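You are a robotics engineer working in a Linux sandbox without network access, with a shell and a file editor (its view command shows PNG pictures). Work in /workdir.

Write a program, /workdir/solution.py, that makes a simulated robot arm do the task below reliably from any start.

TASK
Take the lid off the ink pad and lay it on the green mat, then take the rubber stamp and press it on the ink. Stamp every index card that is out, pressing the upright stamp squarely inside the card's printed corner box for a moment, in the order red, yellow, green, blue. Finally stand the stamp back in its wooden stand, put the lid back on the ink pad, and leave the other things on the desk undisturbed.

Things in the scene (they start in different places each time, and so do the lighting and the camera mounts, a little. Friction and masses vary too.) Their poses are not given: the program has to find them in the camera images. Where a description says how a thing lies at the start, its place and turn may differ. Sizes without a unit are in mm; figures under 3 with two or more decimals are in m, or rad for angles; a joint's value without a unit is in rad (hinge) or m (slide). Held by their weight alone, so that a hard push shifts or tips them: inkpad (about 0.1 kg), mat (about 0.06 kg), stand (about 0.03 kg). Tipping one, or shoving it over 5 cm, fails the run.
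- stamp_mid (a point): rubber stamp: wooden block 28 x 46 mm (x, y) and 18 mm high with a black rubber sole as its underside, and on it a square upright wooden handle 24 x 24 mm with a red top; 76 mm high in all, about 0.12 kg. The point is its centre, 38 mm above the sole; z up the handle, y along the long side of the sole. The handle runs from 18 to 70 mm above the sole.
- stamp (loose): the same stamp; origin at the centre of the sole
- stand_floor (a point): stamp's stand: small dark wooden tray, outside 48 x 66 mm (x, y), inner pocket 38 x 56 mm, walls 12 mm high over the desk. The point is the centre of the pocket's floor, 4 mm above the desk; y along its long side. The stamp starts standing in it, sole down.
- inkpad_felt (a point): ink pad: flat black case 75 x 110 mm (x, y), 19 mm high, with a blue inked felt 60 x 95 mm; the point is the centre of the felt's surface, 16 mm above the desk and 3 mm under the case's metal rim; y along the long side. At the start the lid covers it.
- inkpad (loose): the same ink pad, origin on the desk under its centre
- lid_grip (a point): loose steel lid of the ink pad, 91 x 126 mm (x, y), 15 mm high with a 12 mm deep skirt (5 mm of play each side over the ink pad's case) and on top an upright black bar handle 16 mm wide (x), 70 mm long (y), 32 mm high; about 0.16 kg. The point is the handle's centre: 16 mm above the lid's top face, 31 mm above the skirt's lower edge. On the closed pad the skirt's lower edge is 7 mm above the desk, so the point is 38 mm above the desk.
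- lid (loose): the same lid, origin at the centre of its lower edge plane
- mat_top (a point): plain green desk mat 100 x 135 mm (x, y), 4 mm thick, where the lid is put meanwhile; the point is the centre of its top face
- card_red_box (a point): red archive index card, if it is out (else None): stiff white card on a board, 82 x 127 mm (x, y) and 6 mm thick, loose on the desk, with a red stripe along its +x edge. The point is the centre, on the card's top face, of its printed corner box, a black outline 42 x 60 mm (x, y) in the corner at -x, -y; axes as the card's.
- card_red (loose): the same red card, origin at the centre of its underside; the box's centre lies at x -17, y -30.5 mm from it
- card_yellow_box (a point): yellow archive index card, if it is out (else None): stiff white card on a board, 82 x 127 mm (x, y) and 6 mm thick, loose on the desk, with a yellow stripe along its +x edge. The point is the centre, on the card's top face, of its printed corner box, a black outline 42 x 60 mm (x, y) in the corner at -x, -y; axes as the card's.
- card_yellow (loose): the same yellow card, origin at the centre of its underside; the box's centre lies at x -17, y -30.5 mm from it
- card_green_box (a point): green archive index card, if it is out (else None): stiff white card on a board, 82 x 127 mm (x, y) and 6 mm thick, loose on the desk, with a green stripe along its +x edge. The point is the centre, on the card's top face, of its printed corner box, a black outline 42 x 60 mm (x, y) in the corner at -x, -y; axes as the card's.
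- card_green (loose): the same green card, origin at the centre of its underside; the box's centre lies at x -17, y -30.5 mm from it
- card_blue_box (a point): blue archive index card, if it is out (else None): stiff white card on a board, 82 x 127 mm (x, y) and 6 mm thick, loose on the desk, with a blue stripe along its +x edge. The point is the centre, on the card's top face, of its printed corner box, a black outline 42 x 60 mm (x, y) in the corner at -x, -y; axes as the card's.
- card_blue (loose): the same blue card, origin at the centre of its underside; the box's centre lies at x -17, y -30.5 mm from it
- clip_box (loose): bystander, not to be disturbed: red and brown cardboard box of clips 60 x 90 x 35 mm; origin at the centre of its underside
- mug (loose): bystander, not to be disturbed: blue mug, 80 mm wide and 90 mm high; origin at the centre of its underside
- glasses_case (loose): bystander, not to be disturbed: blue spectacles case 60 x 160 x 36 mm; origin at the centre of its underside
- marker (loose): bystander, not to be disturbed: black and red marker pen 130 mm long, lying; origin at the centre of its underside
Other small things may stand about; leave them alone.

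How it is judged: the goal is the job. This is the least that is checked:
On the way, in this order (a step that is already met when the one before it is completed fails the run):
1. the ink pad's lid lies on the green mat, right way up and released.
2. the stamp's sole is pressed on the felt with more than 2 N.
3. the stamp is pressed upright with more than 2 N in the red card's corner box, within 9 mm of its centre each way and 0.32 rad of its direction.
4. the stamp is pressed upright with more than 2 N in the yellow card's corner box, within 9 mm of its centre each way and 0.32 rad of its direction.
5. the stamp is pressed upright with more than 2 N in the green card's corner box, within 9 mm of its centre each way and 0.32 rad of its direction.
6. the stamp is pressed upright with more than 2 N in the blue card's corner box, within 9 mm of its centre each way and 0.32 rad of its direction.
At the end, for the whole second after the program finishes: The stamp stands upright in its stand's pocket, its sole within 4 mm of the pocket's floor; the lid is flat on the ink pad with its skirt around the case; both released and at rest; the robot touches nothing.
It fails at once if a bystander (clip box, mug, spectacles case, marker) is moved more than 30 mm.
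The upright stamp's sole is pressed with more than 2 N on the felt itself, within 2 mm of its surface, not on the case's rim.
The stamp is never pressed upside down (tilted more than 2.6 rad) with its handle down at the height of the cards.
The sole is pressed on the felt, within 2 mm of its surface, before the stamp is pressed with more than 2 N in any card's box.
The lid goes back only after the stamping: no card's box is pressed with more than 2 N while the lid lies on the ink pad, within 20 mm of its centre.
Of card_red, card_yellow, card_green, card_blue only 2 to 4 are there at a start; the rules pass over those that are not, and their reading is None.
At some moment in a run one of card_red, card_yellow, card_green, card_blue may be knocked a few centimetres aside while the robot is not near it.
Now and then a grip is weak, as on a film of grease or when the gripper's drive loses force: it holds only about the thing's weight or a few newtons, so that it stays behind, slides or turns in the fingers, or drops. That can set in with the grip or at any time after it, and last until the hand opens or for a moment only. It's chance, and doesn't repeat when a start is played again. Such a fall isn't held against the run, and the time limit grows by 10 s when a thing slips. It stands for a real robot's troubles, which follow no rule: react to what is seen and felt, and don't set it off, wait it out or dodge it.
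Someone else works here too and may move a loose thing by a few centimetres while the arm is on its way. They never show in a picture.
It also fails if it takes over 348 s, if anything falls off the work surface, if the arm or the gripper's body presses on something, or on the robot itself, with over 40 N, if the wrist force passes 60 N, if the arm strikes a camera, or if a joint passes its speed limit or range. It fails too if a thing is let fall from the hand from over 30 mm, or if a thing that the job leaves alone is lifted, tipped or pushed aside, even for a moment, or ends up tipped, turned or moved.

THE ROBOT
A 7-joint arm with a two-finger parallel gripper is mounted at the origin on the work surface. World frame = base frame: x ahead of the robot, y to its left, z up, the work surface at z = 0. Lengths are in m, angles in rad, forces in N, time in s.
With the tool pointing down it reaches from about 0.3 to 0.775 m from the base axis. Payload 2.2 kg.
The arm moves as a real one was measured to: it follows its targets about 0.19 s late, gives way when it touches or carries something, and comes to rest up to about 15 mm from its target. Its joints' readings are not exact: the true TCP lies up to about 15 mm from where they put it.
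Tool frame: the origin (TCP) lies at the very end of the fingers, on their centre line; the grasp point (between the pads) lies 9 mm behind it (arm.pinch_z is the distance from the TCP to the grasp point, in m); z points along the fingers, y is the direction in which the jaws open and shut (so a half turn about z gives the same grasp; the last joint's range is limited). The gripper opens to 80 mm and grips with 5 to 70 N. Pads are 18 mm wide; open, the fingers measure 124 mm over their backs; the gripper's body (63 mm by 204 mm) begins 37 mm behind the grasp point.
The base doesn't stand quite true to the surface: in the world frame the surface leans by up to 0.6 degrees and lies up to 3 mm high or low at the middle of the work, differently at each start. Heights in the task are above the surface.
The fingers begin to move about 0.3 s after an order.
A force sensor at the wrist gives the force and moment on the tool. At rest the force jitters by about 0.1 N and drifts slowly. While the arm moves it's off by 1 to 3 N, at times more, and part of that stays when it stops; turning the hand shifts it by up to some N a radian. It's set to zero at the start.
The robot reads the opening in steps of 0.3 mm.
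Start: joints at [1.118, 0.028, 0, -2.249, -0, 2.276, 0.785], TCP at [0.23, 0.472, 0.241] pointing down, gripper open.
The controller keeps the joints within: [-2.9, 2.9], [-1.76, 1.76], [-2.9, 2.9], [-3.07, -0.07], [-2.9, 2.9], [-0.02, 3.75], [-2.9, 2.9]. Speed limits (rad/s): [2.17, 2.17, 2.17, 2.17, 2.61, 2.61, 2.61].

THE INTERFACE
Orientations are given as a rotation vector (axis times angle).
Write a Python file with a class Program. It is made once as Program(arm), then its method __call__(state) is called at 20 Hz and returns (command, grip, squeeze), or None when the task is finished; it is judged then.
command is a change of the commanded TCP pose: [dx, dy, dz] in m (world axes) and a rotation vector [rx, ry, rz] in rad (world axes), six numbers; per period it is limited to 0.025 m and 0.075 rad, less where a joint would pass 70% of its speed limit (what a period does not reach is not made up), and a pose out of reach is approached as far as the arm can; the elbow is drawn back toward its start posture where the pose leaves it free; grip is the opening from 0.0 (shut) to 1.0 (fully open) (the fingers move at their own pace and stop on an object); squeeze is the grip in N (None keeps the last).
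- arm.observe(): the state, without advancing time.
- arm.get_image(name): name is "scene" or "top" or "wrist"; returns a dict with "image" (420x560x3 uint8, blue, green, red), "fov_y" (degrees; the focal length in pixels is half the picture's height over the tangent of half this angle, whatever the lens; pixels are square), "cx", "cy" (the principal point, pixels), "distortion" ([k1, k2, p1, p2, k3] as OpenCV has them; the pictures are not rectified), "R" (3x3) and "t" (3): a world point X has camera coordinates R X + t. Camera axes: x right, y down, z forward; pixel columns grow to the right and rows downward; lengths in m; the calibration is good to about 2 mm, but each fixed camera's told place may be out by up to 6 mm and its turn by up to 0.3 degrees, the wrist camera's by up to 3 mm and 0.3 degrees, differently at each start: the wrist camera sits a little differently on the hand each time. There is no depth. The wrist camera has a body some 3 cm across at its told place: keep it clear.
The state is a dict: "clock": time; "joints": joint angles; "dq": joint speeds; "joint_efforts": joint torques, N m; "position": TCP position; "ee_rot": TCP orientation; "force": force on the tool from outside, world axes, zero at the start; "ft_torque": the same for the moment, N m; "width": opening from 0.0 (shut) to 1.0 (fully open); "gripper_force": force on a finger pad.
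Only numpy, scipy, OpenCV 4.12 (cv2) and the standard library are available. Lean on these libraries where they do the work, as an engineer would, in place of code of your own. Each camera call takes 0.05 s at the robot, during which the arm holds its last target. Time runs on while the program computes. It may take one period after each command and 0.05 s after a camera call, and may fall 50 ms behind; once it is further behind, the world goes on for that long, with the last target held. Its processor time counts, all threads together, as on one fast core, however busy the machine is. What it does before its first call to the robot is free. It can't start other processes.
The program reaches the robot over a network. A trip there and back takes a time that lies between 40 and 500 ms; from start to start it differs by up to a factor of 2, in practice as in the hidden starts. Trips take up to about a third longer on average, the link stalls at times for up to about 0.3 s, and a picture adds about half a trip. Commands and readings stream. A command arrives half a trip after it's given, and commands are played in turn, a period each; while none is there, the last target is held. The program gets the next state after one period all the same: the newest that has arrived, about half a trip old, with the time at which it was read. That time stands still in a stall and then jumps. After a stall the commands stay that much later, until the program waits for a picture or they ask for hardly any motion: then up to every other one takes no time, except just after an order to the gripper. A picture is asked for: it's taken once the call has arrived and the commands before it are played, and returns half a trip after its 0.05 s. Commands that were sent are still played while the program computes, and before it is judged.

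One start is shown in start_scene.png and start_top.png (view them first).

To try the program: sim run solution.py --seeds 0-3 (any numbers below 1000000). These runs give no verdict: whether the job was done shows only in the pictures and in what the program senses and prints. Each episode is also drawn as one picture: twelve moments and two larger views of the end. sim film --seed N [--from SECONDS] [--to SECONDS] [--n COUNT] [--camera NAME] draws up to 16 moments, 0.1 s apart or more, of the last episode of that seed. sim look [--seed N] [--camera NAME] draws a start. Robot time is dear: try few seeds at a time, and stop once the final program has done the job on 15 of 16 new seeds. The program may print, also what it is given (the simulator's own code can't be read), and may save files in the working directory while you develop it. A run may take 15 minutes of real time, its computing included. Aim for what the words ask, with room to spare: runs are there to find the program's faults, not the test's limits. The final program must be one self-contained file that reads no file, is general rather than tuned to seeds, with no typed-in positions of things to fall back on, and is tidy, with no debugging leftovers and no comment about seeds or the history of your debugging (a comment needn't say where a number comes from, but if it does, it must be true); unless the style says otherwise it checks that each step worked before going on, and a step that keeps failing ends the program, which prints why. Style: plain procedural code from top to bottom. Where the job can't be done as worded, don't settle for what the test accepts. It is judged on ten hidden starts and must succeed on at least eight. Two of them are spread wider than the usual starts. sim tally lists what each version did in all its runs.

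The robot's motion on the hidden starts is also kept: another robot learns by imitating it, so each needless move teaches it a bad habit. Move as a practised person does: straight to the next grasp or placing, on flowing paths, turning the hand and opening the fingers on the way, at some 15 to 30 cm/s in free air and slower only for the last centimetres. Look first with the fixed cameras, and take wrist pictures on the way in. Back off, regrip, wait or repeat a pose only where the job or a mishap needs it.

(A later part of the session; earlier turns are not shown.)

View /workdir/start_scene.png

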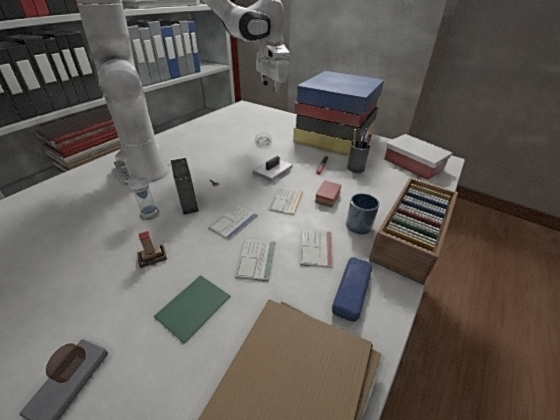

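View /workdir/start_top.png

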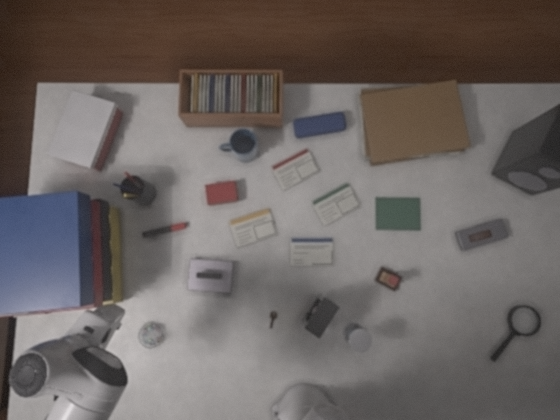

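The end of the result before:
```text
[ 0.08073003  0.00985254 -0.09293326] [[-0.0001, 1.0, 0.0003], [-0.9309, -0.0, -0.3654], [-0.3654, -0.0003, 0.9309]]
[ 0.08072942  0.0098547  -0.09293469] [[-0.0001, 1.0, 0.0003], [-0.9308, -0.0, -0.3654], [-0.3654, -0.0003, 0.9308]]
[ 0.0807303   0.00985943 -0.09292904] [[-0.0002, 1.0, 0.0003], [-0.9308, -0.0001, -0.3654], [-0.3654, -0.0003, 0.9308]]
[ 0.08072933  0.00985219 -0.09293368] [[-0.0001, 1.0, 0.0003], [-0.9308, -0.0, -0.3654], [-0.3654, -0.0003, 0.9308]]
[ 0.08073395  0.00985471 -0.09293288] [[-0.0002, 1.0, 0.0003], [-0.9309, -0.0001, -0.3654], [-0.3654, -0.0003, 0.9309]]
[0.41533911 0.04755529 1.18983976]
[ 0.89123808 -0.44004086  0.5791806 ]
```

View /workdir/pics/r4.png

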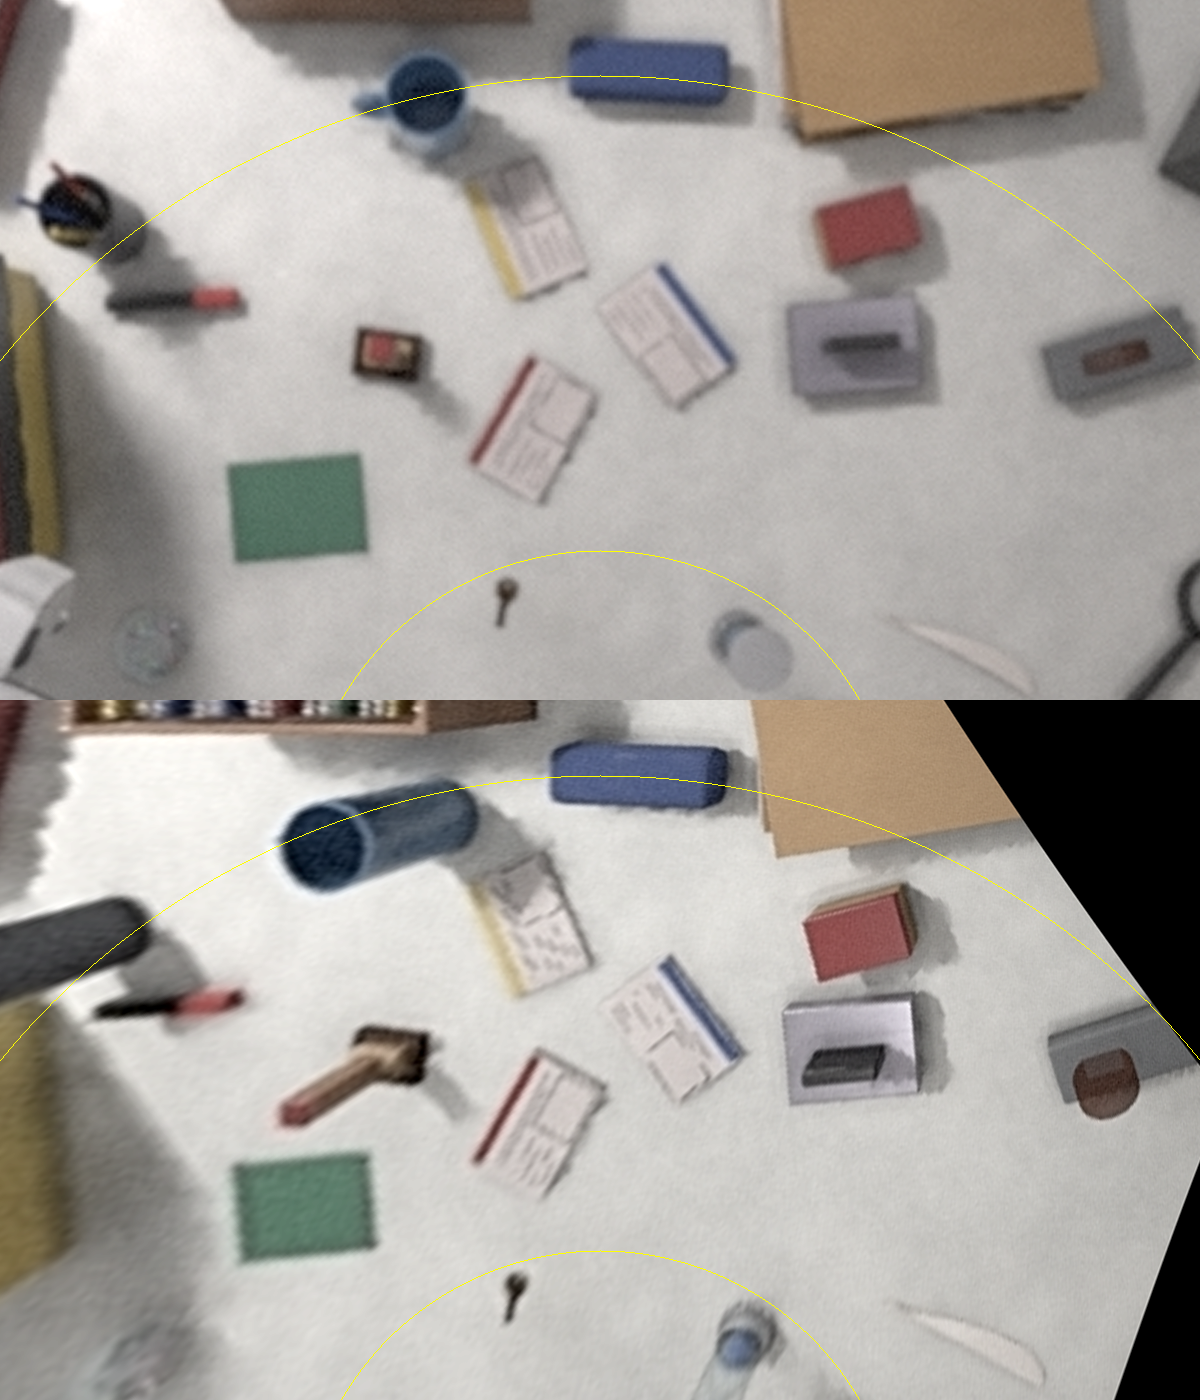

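```bash
cd /workdir; cat > dev/probe.py <<'E'
import numpy as np, pickle
from scipy.spatial.transform import Rotation as Ro
def down(y): return Ro.from_euler('z',y)*Ro.from_euler('x',np.pi)
class Program:
    def __init__(s, arm):
        s.arm=arm; s.g=s.run(); s.log=[]; s.pics=[]; s.grip=1.; s.sq=30; s.tag=''
    def __call__(s, st):
        s.st=st
        c=next(s.g,None)
        if c is None:
            pickle.dump((s.log,s.pics),open('/workdir/data/probe.pkl','wb')); return None
        s.log.append(dict(st,p=s.p.copy(),yaw=s.yaw,tag=s.tag,grip=s.grip))
        return c,s.grip,s.sq
    def mv(s,p,yaw=None,v=.2):
        p=np.array(p,float); yaw=s.yaw if yaw is None else yaw
        p0=s.p.copy();y0=s.yaw
        n=int(max(np.linalg.norm(p-p0)/v,abs(yaw-y0)/.8,.3)*20*1.3)
        for i in range(1,n+1):
            u=.5-.5*np.cos(np.pi*i/n); q=p0+(p-p0)*u; y=y0+(yaw-y0)*u
            c=np.r_[q-s.p,0,0,y-s.yaw]; s.p=q;s.yaw=y; yield c
    def w(s,t):
        for i in range(int(t*20)): yield np.zeros(6)
    def pic(s,n):
        yield from s.w(1.2)
        c=s.arm.get_image('wrist'); s.pics.append((n,c,s.arm.observe()))
        R=Ro.from_rotvec(s.st['ee_rot'])
        print(n,round(s.st['clock'],2),np.round((s.st['position']-s.p)*1000,1),np.round((R*down(s.yaw).inv()).as_rotvec(),3),np.round(s.st['force'],1),round(s.st['width']*80,1),s.st['gripper_force'])
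    def at(s,p,yaw=None,v=.2):
        yield from s.mv(p,yaw,v); yield from s.w(.8)
        e=np.array(p)-s.st['position']; yield from s.mv(s.p+e)
    def touch(s,F,n):
        s.tag=n; yield from s.w(.5); f0=s.st['force'][2]
        for i in range(200):
            if s.st['force'][2]-f0>F: break
            s.p=s.p+[0,0,-.0006]; yield np.array([0,0,-.0006,0,0,0])
        yield from s.pic(n); s.tag=''
    def run(s):
        s.p=s.st['position'].copy(); R=Ro.from_rotvec(s.st['ee_rot']).as_matrix(); s.yaw=np.arctan2(R[1,0],R[0,0])
        for n in('top','scene','wrist'): s.pics.append((n,s.arm.get_image(n),s.st))
        print(s.pics[0][1]['t'])
        H=np.pi/2
        yield from s.mv([.505,-.255,.13],H); yield from s.pic('lid130')
        yield from s.at([.505,-.255,.08],H); yield from s.pic('lid80')
        yield from s.at([.505,-.255,.035],H,.08); yield from s.pic('lid35')
        s.grip=0; yield from s.pic('lidgrip')
        yield from s.mv(s.p+[0,0,.08]); yield from s.pic('lidup')
        yield from s.mv(s.p+[0,-.05,0]); yield from s.pic('lidupback')
        yield from s.mv(s.p+[0,.05,0.04])
        yield from s.mv([.342,.302,.15]); yield from s.pic('mat150')
        yield from s.at([.342,.302,.05]); yield from s.touch(5,'mattouch')
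        s.grip=1; yield from s.w(1)
        yield from s.mv(s.p+[0,0,.12]); yield from s.pic('lidonmat')
        yield from s.at([.495,.211,.15],H); yield from s.pic('stamp150')
        yield from s.at([.495,.211,.11],0); yield from s.pic('stamp110')
        yield from s.at([.495,.211,.045],-.08,.08); yield from s.pic('stamp45')
        s.grip=0; yield from s.pic('stampgrip')
        yield from s.mv(s.p+[0,0,.07]); yield from s.pic('stampup')
        yield from s.mv(s.p+[-.04,0,0]); yield from s.pic('stampupback')
        yield from s.mv([.505,-.255,.12],0); yield from s.pic('pad')
        yield from s.at([.505,-.255,.075]); yield from s.touch(8,'padtouch')
        yield from s.mv(s.p+[0,0,.07])
        yield from s.mv([.44,.04,.11],1.); yield from s.pic('card')
        yield from s.at([.44,.04,.07]); yield from s.touch(8,'cardtouch')
        yield from s.mv(s.p+[0,0,.07])
        yield from s.mv([.49,-.065,.11],.65); yield from s.pic('card2')
        yield from s.mv([.64,.07,.11],.45); yield from s.pic('card3')
        for n in('top','scene'): s.pics.append((n,s.arm.get_image(n),s.st))
E
python3 -c "
import pickle,glob
for f in sorted(glob.glob('data/s_*'))[4:6]: print(pickle.load(open(f,'rb'))['top']['t'])"; sim look --seed 4 --camera top; ls pics
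```

```text
[0.06285494 0.56326299 1.13403118]
[0.06393475 0.5765775  1.14401535]
picture: /workdir/pics/look_1.png
look_1.png
m_scene0.png
m_scene12.png
m_top0.png
m_top12.png
r22.png
r4.png
w.png
```

View /workdir/pics/look_1.png

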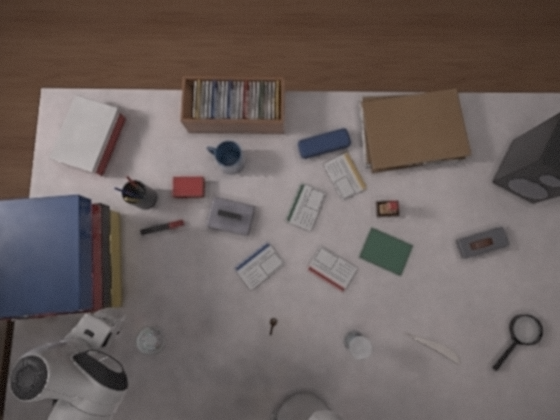

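```bash
cd /workdir; time sim run dev/probe.py --seeds 5; cat > dev/pm.py <<'E'
import pickle,cv2,numpy as np
log,pics=pickle.load(open('data/probe.pkl','rb'))
ims=[]
for n,c,s in pics[2:]:
    im=cv2.convertScaleAbs(c['image'],alpha=1.3); cv2.putText(im,n,(5,20),0,.7,(0,255,255),2); ims.append(im)
while len(ims)%12: ims.append(ims[0]*0)
for k in range(0,len(ims),12): cv2.imwrite(f'pics/p{k}.png',np.vstack([np.hstack(ims[k+i:k+i+3]) for i in range(0,12,3)]))
E
python3 dev/pm.py; python3 -c "import matplotlib; print(matplotlib.__version__)"
```

```text
seed 5: ran (82.22 s)
  peaks (forces smoothed over 0.04 s; joint_speed as a share of its limit): {'wrist_N': 12.88, 'joint_speed': 0.35}; upsets: ['card_blue knocked at 56.1 s']
  printed:
    [0.06285494 0.56326299 1.13403118]
    lid130 7.09 [ 0.1  1.6 -0.9] [-0.002 -0.018  0.002] [-0.2 -0.3  0. ] 80.0 0.0
    lid80 10.15 [-2.9  2.6  1.6] [0.009 0.001 0.01 ] [ 0.1 -0.1  0.2] 80.0 0.0
    lid35 13.57 [-3.6  2.6  3.5] [0.007 0.004 0.009] [-0.3 -0.2  0.2] 80.0 0.0
    lidgrip 15.06 [-3.4  2.6  3.5] [0.007 0.004 0.009] [-0.5 -0.3  0.1] 16.1 28.64197164773941
    lidup 17.14 [ 4.1 -0.6 -4.3] [ 0.003 -0.012  0.01 ] [ 0.  -0.3 -1.5] 16.1 28.66373598575592
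    lidupback 18.99 [-1.8  2.  -2.3] [-0.001 -0.017 -0.013] [-0.2 -0.5 -1.9] 16.1 28.66415798664093
    mat150 24.63 [-1.5 -3.9 -1.9] [0.009 0.003 0.006] [-0.2 -0.5 -2. ] 16.1 28.6655455827713
    mattouch 30.72 [ 0.5 -3.  12.2] [-0.001 -0.007 -0.002] [-1.5 -1.9  7.1] 15.8 29.93845224380493
    lidonmat 34.06 [ 6.4  1.1 -1.6] [-0.001 -0.018 -0.005] [ 0.1 -0.2  0.2] 80.0 0.0
    stamp150 37.87 [-0.4 -1.7  0.9] [ 0.002 -0.023 -0.001] [-0.2 -0.3 -0. ] 80.0 0.0
    stamp110 43.23 [-4.6 -2.8  2.4] [0.003 0.014 0.009] [ 0.4 -0.4 -0. ] 80.0 0.0
    stamp45 46.87 [-3.8 -3.2  3.2] [-0.001  0.01   0.008] [ 0.3 -0.5  0.1] 80.0 0.0
    stampgrip 48.39 [-3.7 -3.4  3.1] [-0.001  0.01   0.008] [ 0.5 -0.5  0.5] 23.6 29.952724277973175
    stampup 50.33 [ 4.   0.9 -3.7] [ 0.009 -0.006  0.009] [ 0.3 -0.5 -0.9] 23.6 29.953020215034485
    stampupback 52.16 [ 3.2 -0.8 -5.3] [0.    0.023 0.007] [ 0.8 -0.1 -1.2] 23.6 29.953147172927856
    pad 56.72 [-1.5  1.4 -1.6] [-0.013 -0.013 -0.005] [ 0.6 -0.5 -1.1] 23.6 29.953392148017883
    padtouch 63.72 [-3.5  2.6 18.1] [0.006 0.004 0.01 ] [-2.   1.4  9.6] 23.6 29.97363567352295
    card 67.58 [ 3.  -0.2 -5.7] [ 0.001  0.02  -0.01 ] [ 0.1 -0.1 -1.2] 23.6 29.952724277973175
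    cardtouch 74.4 [-4.5 -1.7 13.9] [-0.007  0.01  -0.003] [-5.8 -0.5 11. ] 23.6 29.97214525938034
    card2 77.22 [-1.9 -1.5 -1.5] [-0.01  -0.015  0.02 ] [ 0.3  0.1 -1.2] 23.6 29.953085482120514
    card3 79.99 [-2.  -1.4 -1.4] [ 0.006 -0.016  0.013] [ 0.3 -0.1 -0.7] 23.6 29.95272159576416
seed 5 drawn, picture: /workdir/pics/film_27_5.png
1 run

real	1m8.592s
user	0m0.038s
sys	0m0.012s
Traceback (most recent call last):
  File "<string>", line 1, in <module>
    import matplotlib; print(matplotlib.__version__)
    ^^^^^^^^^^^^^^^^^
ModuleNotFoundError: No module named 'matplotlib'
```

View /workdir/pics/p0.png

View /workdir/pics/p12.png

```bash
cd /workdir; cat > dev/pl.py <<'E'
import pickle,numpy as np
np.set_printoptions(linewidth=200,suppress=True,precision=1)
log,pics=pickle.load(open('data/probe.pkl','rb'))
for tag in ('mattouch','cardtouch'):
  print(tag)
  for l in [l for l in log if l['tag']==tag][::2]: print(round(l['clock'],2),l['p']*1000,(l['position']-l['p'])*1000,round(l['position'][2]*1000,1),l['force'],l['ft_torque']*100)
print()
for l in log[:110:3]: print(round(l['clock'],2),l['p']*1000,l['position']*1000,(l['position']-l['p'])*1000,l['force'])
i=[k for k,l in enumerate(log) if l['grip']==0][0]
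for l in log[i:i+24]: print(round(l['clock'],2),round(l['width']*80,1),round(l['gripper_force'],1),l['force'])
E
python3 dev/pl.py
```

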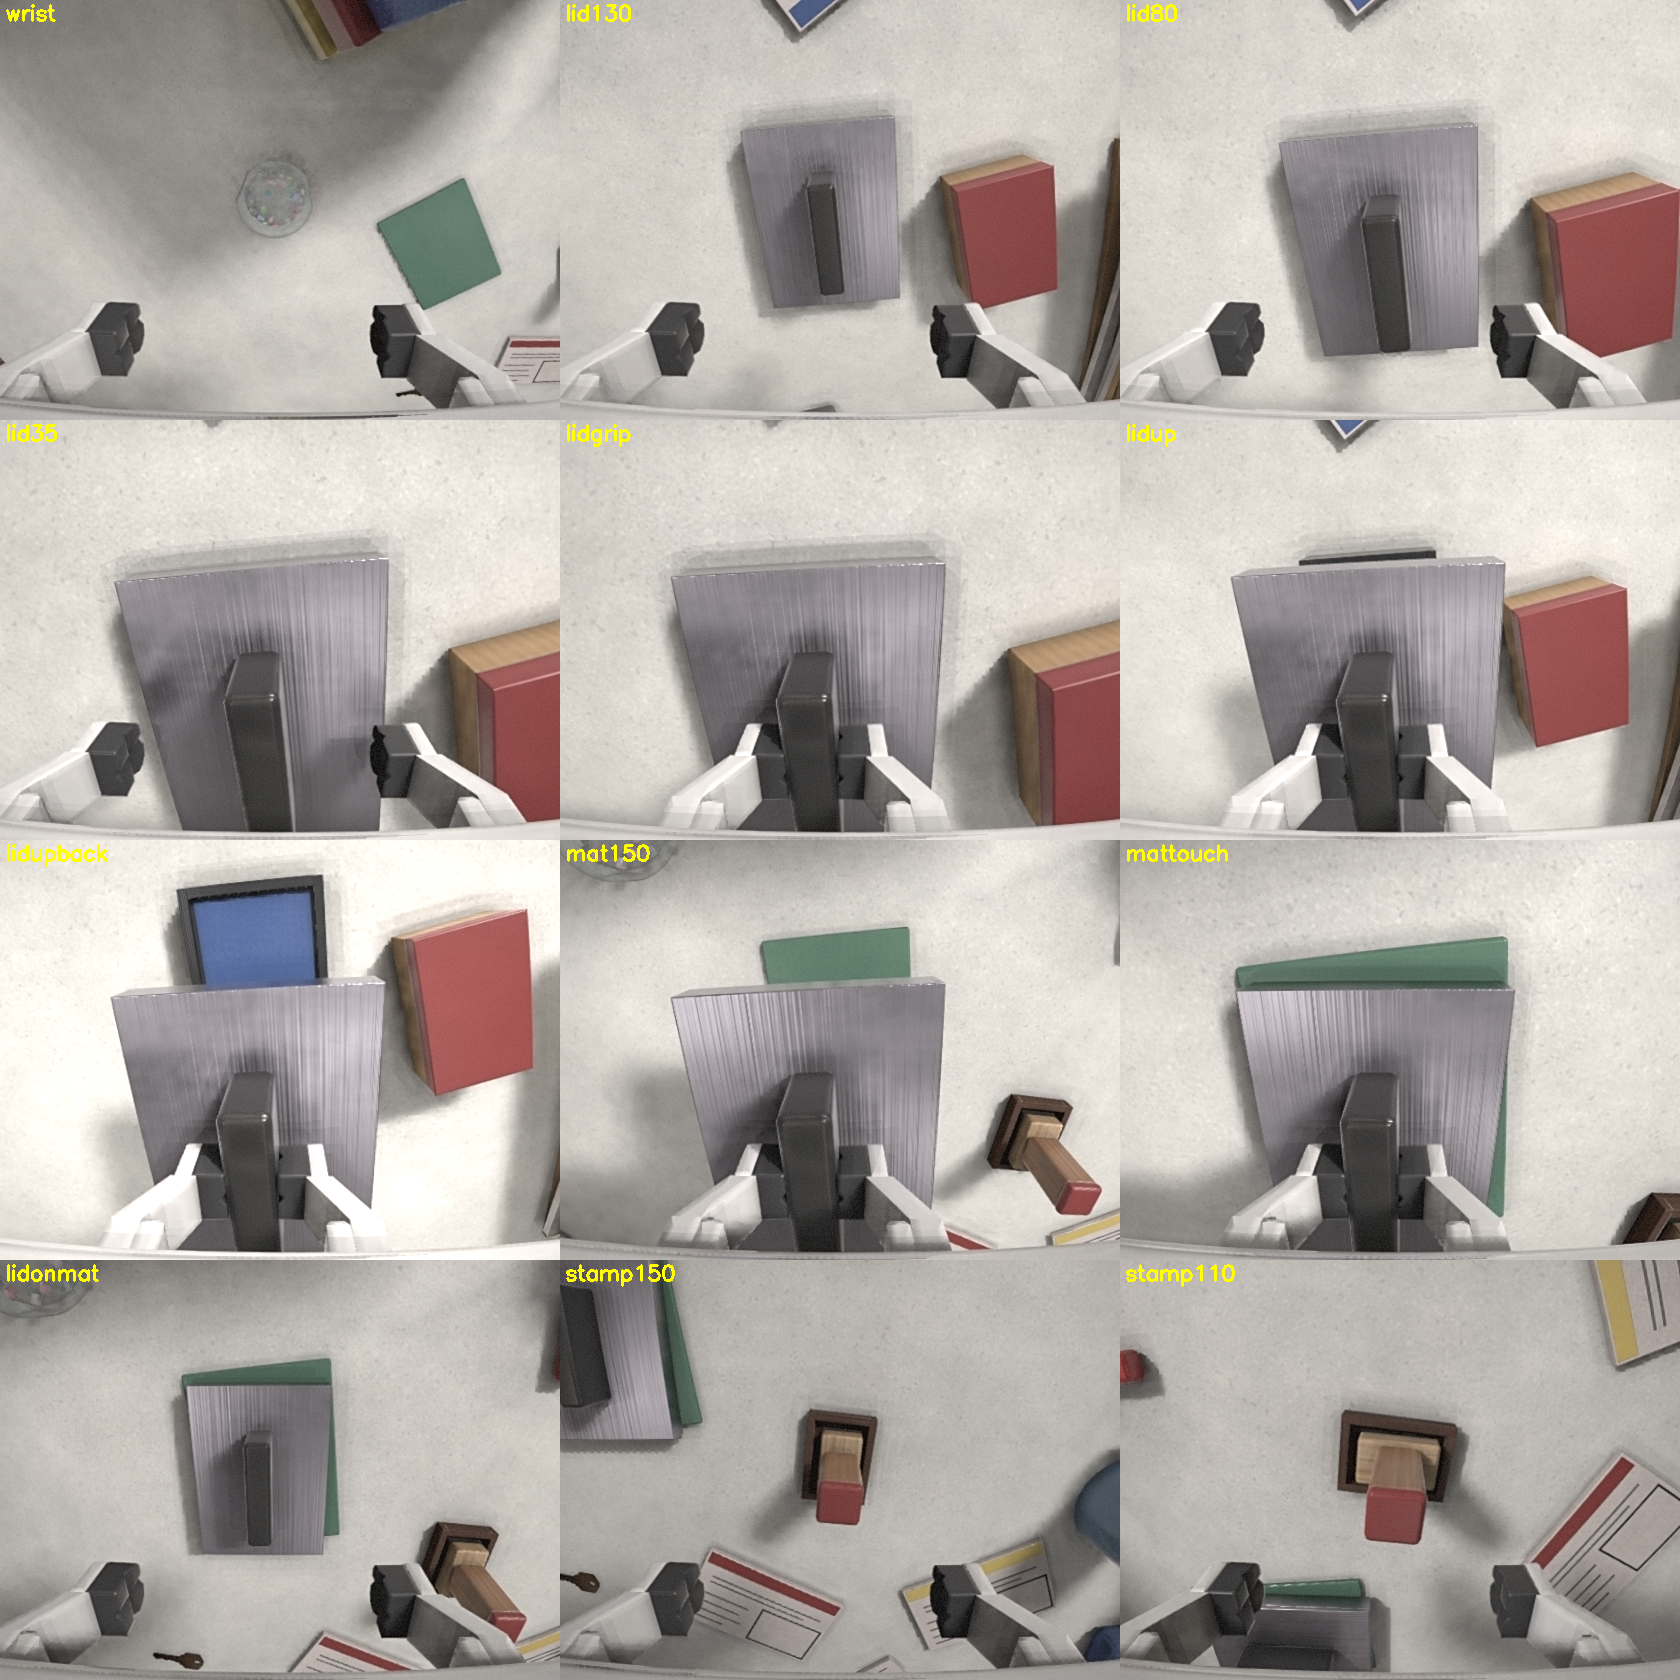

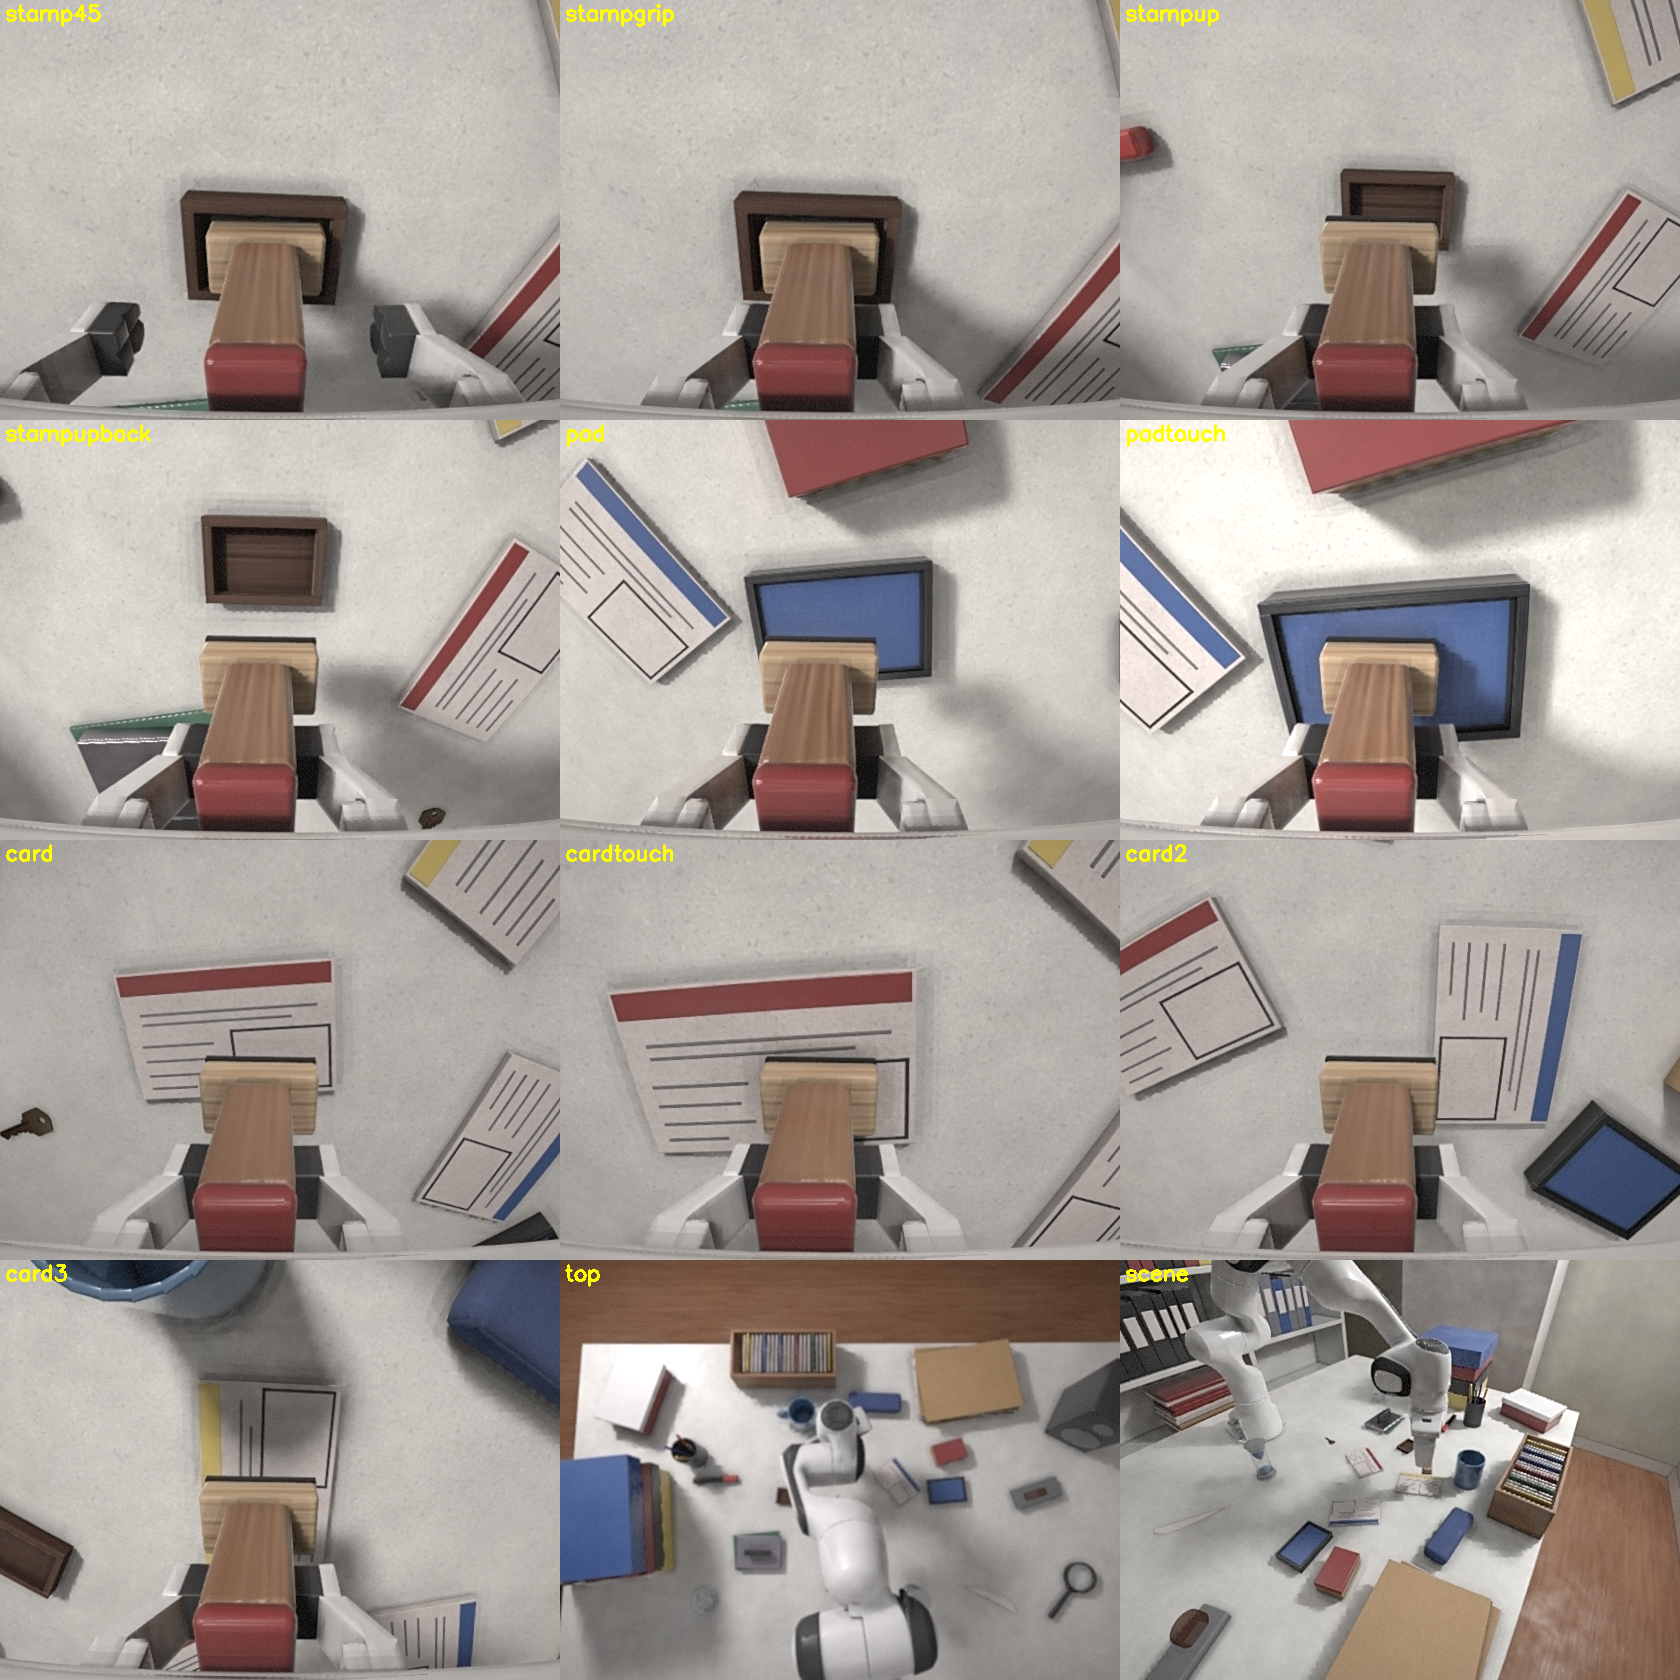

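```text
mattouch
26.66 [343.  306.1  52.8] [-1.9 -8.5 -5.8] 47.0 [ 0.  -0.3 -1.8] [-1.  -1.4  0.8]
26.77 [343.  306.1  52.8] [-1.6 -7.9 -5.5] 47.3 [-0.2 -0.3 -1.8] [-2.4 -0.3  0.4]
26.88 [343.  306.1  52.8] [-0.9 -6.4 -4.8] 48.0 [-0.1 -0.1 -1.6] [ 0.2  0.6 -0.4]
26.96 [343.  306.1  52.8] [-0.4 -5.2 -4.2] 48.6 [ 0.1  0.  -1.7] [ 1.  -0.2  1. ]
27.07 [343.  306.1  52.8] [ 0.  -4.3 -3.8] 49.0 [ 0.3 -0.2 -1.8] [ 0.6 -1.8  0.5]
27.17 [343.  306.1  52.2] [ 0.1 -4.2 -3.2] 49.0 [ 0.  -0.3 -1.9] [-0.3 -1.1  1.3]
27.27 [343.  306.1  51. ] [ 0.2 -4.3 -2. ] 49.0 [-0.1 -0.1 -1.9] [-1.2  0.   0.8]
27.37 [343.  306.1  49.8] [ 0.2 -4.3 -0.9] 48.9 [-0.1 -0.3 -2. ] [-1.2  0.4  1.3]
27.45 [343.  306.1  48.6] [ 0.2 -4.3  0.3] 48.9 [-0.  -0.2 -1.8] [-0.5 -0.1  0.4]
27.45 [343.  306.1  47.4] [ 0.2 -4.3  1.5] 48.9 [-0.  -0.2 -1.8] [-0.5 -0.1  0.4]
27.67 [343.  306.1  46.2] [ 0.1 -4.3  2.6] 48.8 [-0.2 -0.3 -1.7] [-0.5  0.4  1.7]
27.76 [343.  306.1  45. ] [ 0.1 -4.3  3.8] 48.8 [-0.  -0.4 -1.9] [-0.7 -0.   0.8]
27.87 [343.  306.1  43.8] [ 0.  -4.3  5. ] 48.8 [-0.1 -0.3 -2. ] [-0.8  0.4  1.5]
27.97 [343.  306.1  42.6] [ 0.  -4.4  6.1] 48.7 [ 0.1 -0.3 -1.6] [ 0.4 -0.6  1.2]
28.07 [343.  306.1  41.4] [-0.2 -4.7  6.8] 48.1 [-0.3 -0.3 -1.5] [-0.4  0.8  0.7]
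28.18 [343.  306.1  40.2] [-0.7 -5.   7. ] 47.2 [-0.1 -0.1 -1.9] [-0.3  0.2  0.5]
28.27 [343.  306.1  39. ] [-1.2 -5.4  7.2] 46.1 [ 0.2  0.1 -2. ] [ 0.9 -0.5  1.2]
28.37 [343.  306.1  37.8] [-1.5 -5.7  7.3] 45.1 [-0.1 -0.3 -1.8] [ 0.9 -0.3  0.3]
28.47 [343.  306.1  36.6] [-1.8 -5.8  7.4] 44.0 [-0.3 -0.3 -1.8] [0.3 0.7 1.4]
28.57 [343.  306.1  35.4] [-2.  -5.9  7.4] 42.8 [-0.1  0.  -1.6] [ 0.7  1.  -0.3]
28.65 [343.  306.1  34.2] [-2.  -5.9  7.7] 41.8 [-0.5 -0.1 -1.7] [0.  1.7 0.6]
28.76 [343.  306.1  33. ] [-2.1 -5.9  7.6] 40.6 [-0.4 -0.1 -1.7] [0.3 0.9 0. ]
28.88 [343.  306.1  31.8] [-2.1 -5.8  7.5] 39.3 [-0.3 -0.3 -0.8] [1.5 2.  0.9]
28.98 [343.  306.1  30.6] [-1.8 -5.5  8.1] 38.7 [-0.2 -0.6 -0.5] [3.5 1.6 1.7]
29.07 [343.  306.1  29.4] [-1.5 -5.2  9. ] 38.4 [-0.2 -0.7 -0.3] [3.3 0.5 2.3]
29.16 [343.  306.1  28.2] [-1.4 -5.   9.9] 38.1 [-0.5 -0.4  0.4] [3.5 1.8 0.7]
29.24 [343.  306.1  27. ] [-1.2 -4.8 10.8] 37.8 [-0.8 -0.2  1.4] [15.1  5.5  6.6]
29.35 [343.  306.1  25.8] [-0.8 -4.  12.1] 37.9 [-0.8 -0.7  1.7] [6.9 3.  1.3]
29.46 [343.  306.1  24.6] [-0.7 -3.9 13. ] 37.6 [-1.  -0.7  2.9] [7.9 5.1 2.6]
29.57 [343.  306.1  24.6] [-0.4 -3.7 12.8] 37.4 [-1.  -1.2  3.8] [7.2 7.4 2.3]
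29.68 [343.  306.1  24.6] [-0.2 -3.5 12.7] 37.3 [-1.4 -0.7  4.3] [19.  15.1  5. ]
29.77 [343.  306.1  24.6] [ 0.  -3.3 12.5] 37.1 [-1.5 -1.1  4.3] [16.3 15.9  6.2]
29.88 [343.  306.1  24.6] [ 0.3 -3.2 12.3] 36.9 [-1.7 -1.7  6.2] [ 5.5 21.1  5.9]
29.98 [343.  306.1  24.6] [ 0.4 -3.1 12.2] 36.8 [-1.4 -2.   6.8] [ 3.2 21.1  5.1]
30.08 [343.  306.1  24.6] [ 0.4 -3.  12.2] 36.8 [-1.6 -1.8  6.8] [ 3.3 24.2  5.9]
30.18 [343.  306.1  24.6] [ 0.4 -3.  12.2] 36.8 [-1.6 -2.   6.8] [ 2.3 24.2  5.8]
30.27 [343.  306.1  24.6] [ 0.4 -3.  12.2] 36.8 [-1.7 -2.1  7. ] [ 1.4 24.9  5.5]
30.38 [343.  306.1  24.6] [ 0.4 -3.  12.2] 36.8 [-1.9 -2.2  7.1] [-0.2 26.8  6.1]
30.47 [343.  306.1  24.6] [ 0.4 -3.1 12.2] 36.8 [-1.9 -2.1  7.5] [-1.9 28.1  6.2]
30.57 [343.  306.1  24.6] [ 0.4 -3.1 12.2] 36.8 [-1.9 -2.1  7.8] [-3.1 30.1  6.8]
30.67 [343.  306.1  24.6] [ 0.4 -3.1 12.2] 36.8 [-2.  -2.3  8.2] [-5.9 31.9  6.1]
cardtouch
69.39 [444.2  41.1  71.7] [-7.9 -2.3 -3.3] 68.4 [ 0.  -0.3 -1.4] [-2.4  0.7  0.5]
69.48 [444.2  41.1  71.7] [-7.6 -2.3 -3.2] 68.5 [ 0.1 -0.2 -1.4] [-3.8  1.5  1. ]
69.58 [444.2  41.1  71.7] [-6.7 -2.1 -2.7] 69.0 [ 0.1 -0.2 -1.9] [-4.5  0.5  0.7]
69.69 [444.2  41.1  71.7] [-4.8 -1.8 -1.7] 70.0 [ 0.2  0.3 -0.9] [-1.7 -1.6  0. ]
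69.78 [444.2  41.1  71.7] [-3.6 -1.5 -1.1] 70.6 [ 0.1  0.  -1.1] [-1.5 -1.   0.7]
69.89 [444.2  41.1  71.1] [-3.1 -1.5 -0.2] 70.9 [ 0.  -0.4 -1.3] [-2.7  1.2  0.6]
69.96 [444.2  41.1  69.9] [-3.1 -1.5  1. ] 70.9 [ 0.1 -0.4 -1.4] [-2.4  0.9  0.1]
70.09 [444.2  41.1  68.7] [-3.1 -1.6  2.1] 70.9 [-0.1 -0.1 -1.3] [-2.4  2.   1. ]
70.2 [444.2  41.1  67.5] [-3.1 -1.7  3.3] 70.8 [ 0.1 -0.1 -1.3] [-2.2  1.2  0.6]
70.28 [444.2  41.1  66.3] [-3.1 -1.7  4.5] 70.8 [ 0.1 -0.1 -1. ] [-2.4  0.9  0.3]
70.39 [444.2  41.1  65.1] [-3.1 -1.8  5.6] 70.8 [-0.1 -0.  -1.1] [-1.5  0.6  0.4]
70.49 [444.2  41.1  63.9] [-3.3 -1.9  6.5] 70.4 [ 0.1 -0.1 -1. ] [-1.9  0.6  0.6]
70.58 [444.2  41.1  62.7] [-3.7 -2.   7. ] 69.8 [-0.1 -0.3 -1.3] [-2.7  0.5  0.3]
70.68 [444.2  41.1  61.5] [-4.3 -2.1  7.1] 68.6 [ 0.2  0.  -1.1] [-0.2  1.1 -0.1]
70.79 [444.2  41.1  60.3] [-4.7 -2.1  7.1] 67.4 [ 0.1  0.1 -1.1] [-0.4 -1.3  0.3]
70.88 [444.2  41.1  59.1] [-4.8 -2.1  7.2] 66.3 [ 0.1 -0.  -1.4] [-0.9 -0.4  0.3]
70.99 [444.2  41.1  57.9] [-4.8 -2.1  7.1] 65.0 [-0.2  0.  -0.9] [-2.1  1.3  0.5]
71.09 [444.2  41.1  56.7] [-4.8 -2.1  7.1] 63.8 [-0.5 -0.  -1.5] [-2.5  1.4  1.6]
71.18 [444.2  41.1  55.5] [-4.8 -2.1  7.2] 62.7 [-0.2 -0.1 -1.4] [-1.3  0.4  1.3]
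71.3 [444.2  41.1  54.3] [-4.8 -2.1  7. ] 61.3 [ 0.1 -0.1 -1.6] [-1.6 -1.6  0.5]
71.39 [444.2  41.1  53.1] [-4.8 -2.1  7.1] 60.2 [ 0.1 -0.1 -1.3] [-0.6 -0.7  0.8]
71.49 [444.2  41.1  51.9] [-4.7 -2.1  7.1] 59.1 [ 0.1 -0.2 -1.3] [-1.9 -1.   0.7]
71.59 [444.2  41.1  50.7] [-4.7 -2.1  7.2] 57.9 [ 0.2 -0.2 -1.4] [-1.7 -1.2  1.7]
71.67 [444.2  41.1  49.5] [-4.7 -2.2  7.4] 56.9 [ 0.4 -0.2 -1.5] [-1.8 -2.1  0.8]
71.8 [444.2  41.1  48.3] [-4.7 -2.1  7.1] 55.4 [ 0.3 -0.2 -1. ] [-2.9  0.3  0.4]
71.88 [444.2  41.1  47.1] [-4.7 -2.1  7.3] 54.4 [ 0.  -0.3 -1.3] [-2.  -1.6  1.6]
71.97 [444.2  41.1  45.9] [-4.7 -2.1  7.4] 53.3 [ 0.3  0.2 -1. ] [-2.1 -1.9  1. ]
72.09 [444.2  41.1  44.7] [-4.7 -2.1  7.2] 52.0 [ 0.1 -0.4 -1.3] [-1.9 -0.8  0.5]
72.19 [444.2  41.1  43.5] [-4.7 -2.1  7.2] 50.8 [ 0.1 -0.1 -1.2] [-2.7 -0.8  0.6]
72.22 [444.2  41.1  42.3] [-4.7 -2.1  8.2] 50.5 [ 0.3 -0.  -1.3] [-1.1 -1.   1. ]
72.38 [444.2  41.1  41.1] [-4.7 -2.1  7.4] 48.5 [ 0.2 -0.1 -1. ] [-0.8  0.5  0.5]
72.49 [444.2  41.1  39.9] [-4.7 -2.1  7.3] 47.2 [ 0.1 -0.2 -1. ] [-1.5  0.3  0.6]
72.58 [444.2  41.1  38.7] [-4.6 -2.1  7.4] 46.1 [-1.5  0.2  3.2] [11.3 29.6  0.1]
72.69 [444.2  41.1  37.5] [-4.5 -1.9  8.6] 46.1 [-2.9  0.   4.4] [-3.9 67.3 -0.2]
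72.76 [444.2  41.1  36.3] [-4.5 -1.9  9.8] 46.1 [-2.7 -0.5  4.3] [-11.8  60.3  -0.4]
72.88 [444.2  41.1  35.1] [-4.5 -1.9 11. ] 46.1 [-2.8 -0.2  4.6] [-9.  62.5 -0. ]
72.99 [444.2  41.1  33.9] [-4.5 -1.9 12.2] 46.1 [-2.8 -0.4  4.6] [-9.3 65.3 -0.6]
73.09 [444.2  41.1  32.7] [-4.5 -1.8 13.4] 46.1 [-3.4 -0.4  5.8] [-11.8  77.2  -0.2]
73.19 [444.2  41.1  32.1] [-4.5 -1.8 13.9] 46.1 [-4.1 -0.4  7. ] [-12.7  89.3   0.2]
73.28 [444.2  41.1  32.1] [-4.5 -1.8 13.9] 46.0 [-4.4 -0.5  7.8] [-13.9  99.5   0.6]
73.38 [444.2  41.1  32.1] [-4.5 -1.8 13.9] 46.0 [-4.8 -0.6  8.9] [-15.4 112.5   0.8]
73.47 [444.2  41.1  32.1] [-4.5 -1.7 13.9] 46.0 [-5.4 -0.7  9.8] [-16.  124.3   1.5]
73.59 [444.2  41.1  32.1] [-4.5 -1.7 13.9] 46.0 [-5.6 -0.6 10.5] [-16.9 128.7   1.4]
73.69 [444.2  41.1  32.1] [-4.5 -1.7 13.9] 46.0 [-5.6 -0.7 10.3] [-17.3 129.    1.5]
73.79 [444.2  41.1  32.1] [-4.5 -1.7 13.9] 46.0 [-5.6 -0.8 10.4] [-17.2 129.6   1. ]
73.89 [444.2  41.1  32.1] [-4.5 -1.7 13.9] 46.0 [-5.4 -0.7 10.6] [-17.6 130.1   1.3]
73.99 [444.2  41.1  32.1] [-4.5 -1.7 13.9] 46.0 [-5.5 -0.4 10.6] [-17.9 131.    1. ]
74.09 [444.2  41.1  32.1] [-4.5 -1.7 13.9] 46.0 [-5.6 -0.7 10.8] [-19.5 132.6   1.7]
74.17 [444.2  41.1  32.1] [-4.5 -1.7 13.9] 46.0 [-5.7 -0.7 10.8] [-17.5 132.1   1.9]
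74.29 [444.2  41.1  32.1] [-4.5 -1.7 13.9] 46.0 [-5.7 -0.5 10.8] [-19.  134.2   1.8]

0.0 [230.5 472.  241.9] [230.4 472.2 242. ] [-0.1  0.2  0. ] [0. 0. 0.]
0.93 [231.5 469.4 241.5] [230.4 472.1 242. ] [-1.   2.8  0.4] [-0.1  0.  -0. ]
1.07 [233.6 463.7 240.7] [230.4 472.1 242. ] [-3.2  8.4  1.3] [ 0.  -0.1  0.1]
1.24 [236.9 455.  239.3] [230.9 471.9 242. ] [-5.9 16.9  2.6] [-0.3 -0.  -0.1]
1.38 [241.3 443.4 237.5] [232.6 470.7 241.6] [-8.7 27.3  4. ] [ 0.1 -0.1  0. ]
1.53 [246.7 428.9 235.3] [236.1 465.6 238.7] [-10.6  36.7   3.4] [0.3 0.1 0. ]
1.68 [253.3 411.7 232.7] [240.7 456.3 235.7] [-12.5  44.7   3. ] [ 0.2  0.6 -0.2]
1.82 [260.7 391.8 229.6] [245.6 445.2 233.8] [-15.1  53.4   4.2] [ 0.1 -0.1 -0.1]
1.98 [269.1 369.6 226.2] [252.7 428.4 231.4] [-16.4  58.8   5.2] [-0.  -0.1  0.4]
2.13 [278.4 345.1 222.4] [259.9 410.3 228.5] [-18.4  65.2   6.1] [0.1 0.3 0.2]
2.27 [288.4 318.6 218.3] [266.5 393.2 225.9] [-21.9  74.6   7.6] [-0.1 -0.   0.2]
2.42 [299.1 290.4 214. ] [274.9 371.4 222.5] [-24.2  81.1   8.6] [-0.7 -0.8 -0.2]
2.57 [310.3 260.5 209.4] [283.5 349.4 219.1] [-26.8  88.9   9.7] [ 0.9 -0.9 -0.2]
2.73 [322.1 229.4 204.6] [292.3 325.9 215.8] [-29.8  96.5  11.2] [-0.2  0.7  0.2]
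2.88 [334.2 197.3 199.6] [303.  298.7 211.5] [-31.2 101.4  11.9] [-0.3  0.1  0. ]
3.04 [346.6 164.3 194.6] [316.4 264.4 206.4] [-30.2 100.   11.8] [ 0.4 -0.1 -0.4]
3.19 [359.3 131.  189.4] [328.4 232.1 201.9] [-30.8 101.1  12.5] [ 0.4 -0.8  0.7]
3.33 [371.9  97.4 184.3] [339.6 201.  197.6] [-32.3 103.6  13.3] [-0.4 -0.4  1. ]
3.48 [384.6  63.9 179.1] [351.5 167.5 193. ] [-33.1 103.6  13.9] [-1.2 -0.3  0.2]
3.6 [397.1  30.8 174. ] [360.7 141.2 189.6] [-36.4 110.4  15.5] [-0.5  0.5 -0.4]
3.77 [409.3  -1.6 169. ] [372.8 103.7 186.5] [-36.6 105.3  17.4] [ 0.4 -0.8  0.1]
3.92 [421.2 -33.1 164.2] [383.1  68.6 183.3] [-38.1 101.8  19.2] [-0.4 -0.4 -0. ]
4.09 [432.7 -63.4 159.5] [392.6  32.  177.6] [-40.1  95.4  18.1] [-0.1 -0.3 -0. ]
4.23 [443.5 -92.3 155.1] [402.4   1.  173.6] [-41.1  93.2  18.5] [ 0.2 -0.3  0.5]
4.39 [ 453.8 -119.4  150.9] [414.2 -31.6 169.6] [-39.6  87.8  18.7] [ 0.3 -0.3  0.6]
4.53 [ 463.3 -144.5  147. ] [424.1 -57.8 166.1] [-39.2  86.8  19.1] [-0.7 -0.4  0.4]
4.69 [ 472.  -167.5  143.5] [436.  -89.1 161.7] [-36.   78.4  18.2] [ 0.3  0.3 -0.2]
4.84 [ 479.8 -188.2  140.3] [ 446.1 -117.   157.7] [-33.7  71.2  17.4] [-0.8  0.3 -0.1]
4.99 [ 486.6 -206.3  137.5] [ 455.8 -143.2  153.9] [-30.8  63.1  16.4] [-0.8 -0.3 -0.4]
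5.14 [ 492.4 -221.7  135.1] [ 465.1 -166.4  150. ] [-27.3  55.3  14.9] [ 0.6 -0.1  0.4]
5.28 [ 497.2 -234.3  133.2] [ 473.3 -186.1  146.3] [-23.9  48.2  13.1] [ 0.2 -0.5 -0.1]
5.43 [ 500.9 -244.   131.7] [ 481.  -204.8  142.5] [-19.9  39.2  10.9] [-0.  -0.6 -0.3]
5.59 [ 503.4 -250.7  130.7] [ 487.7 -221.5  139. ] [-15.7  29.2   8.4] [ 0.5 -0.2 -0.3]
5.74 [ 504.7 -254.3  130.1] [ 492.8 -234.2  136.5] [-12.   20.1   6.4] [0.  0.1 0. ]
5.89 [ 505. -255.  130.] [ 496.9 -243.9  134.5] [-8.1 11.1  4.5] [-0.1 -0.4  0.1]
6.04 [ 505. -255.  130.] [ 500.1 -250.4  133. ] [-4.9  4.6  3. ] [ 0.5 -0.6 -0.2]
6.17 [ 505. -255.  130.] [ 502.2 -253.5  131.8] [-2.8  1.5  1.8] [ 0.  -0.7 -0.1]
13.57 80.0 0.0 [-0.3 -0.2  0.2]
13.9 80.0 0.0 [-0.2 -0.2  0. ]
13.96 80.0 0.0 [-0.2 -0.3  0.1]
14.0 80.0 0.0 [-0.2 -0.4  0.2]
14.06 80.0 0.0 [-0.1 -0.4  0.2]
14.11 80.0 0.0 [-0.3 -0.2  0.1]
14.17 80.0 0.0 [-0.2 -0.3  0.1]
14.2 80.0 0.0 [-0.2 -0.4 -0. ]
14.24 80.0 0.0 [-0.3 -0.3  0.2]
14.29 80.0 0.0 [-0.3 -0.5 -0. ]
14.35 77.2 0.0 [-0.2 -0.1 -0.1]
14.41 72.4 0.0 [-0.1 -0.3  0.2]
14.45 68.4 0.0 [-0.4 -0.3 -0. ]
14.5 63.6 0.0 [-0.3 -0.3  0. ]
14.57 57.1 0.0 [-0.2 -0.2 -0.1]
14.61 52.8 0.0 [-0.2 -0.2 -0. ]
14.66 47.8 0.0 [-0.2 -0.3  0.1]
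14.68 45.5 0.0 [-0.3 -0.3  0.1]
14.73 40.5 0.0 [-0.3 -0.3 -0. ]
14.82 32.2 0.0 [-0.3 -0.4 -0.1]
14.86 27.9 0.0 [-0.2 -0.3 -0.1]
14.91 23.1 1.0 [ 0.7  0.  -0.6]
14.96 18.1 0.1 [ 0.1 -0.   0. ]
15.01 16.1 28.6 [-0.4 -0.2  0.2]
```

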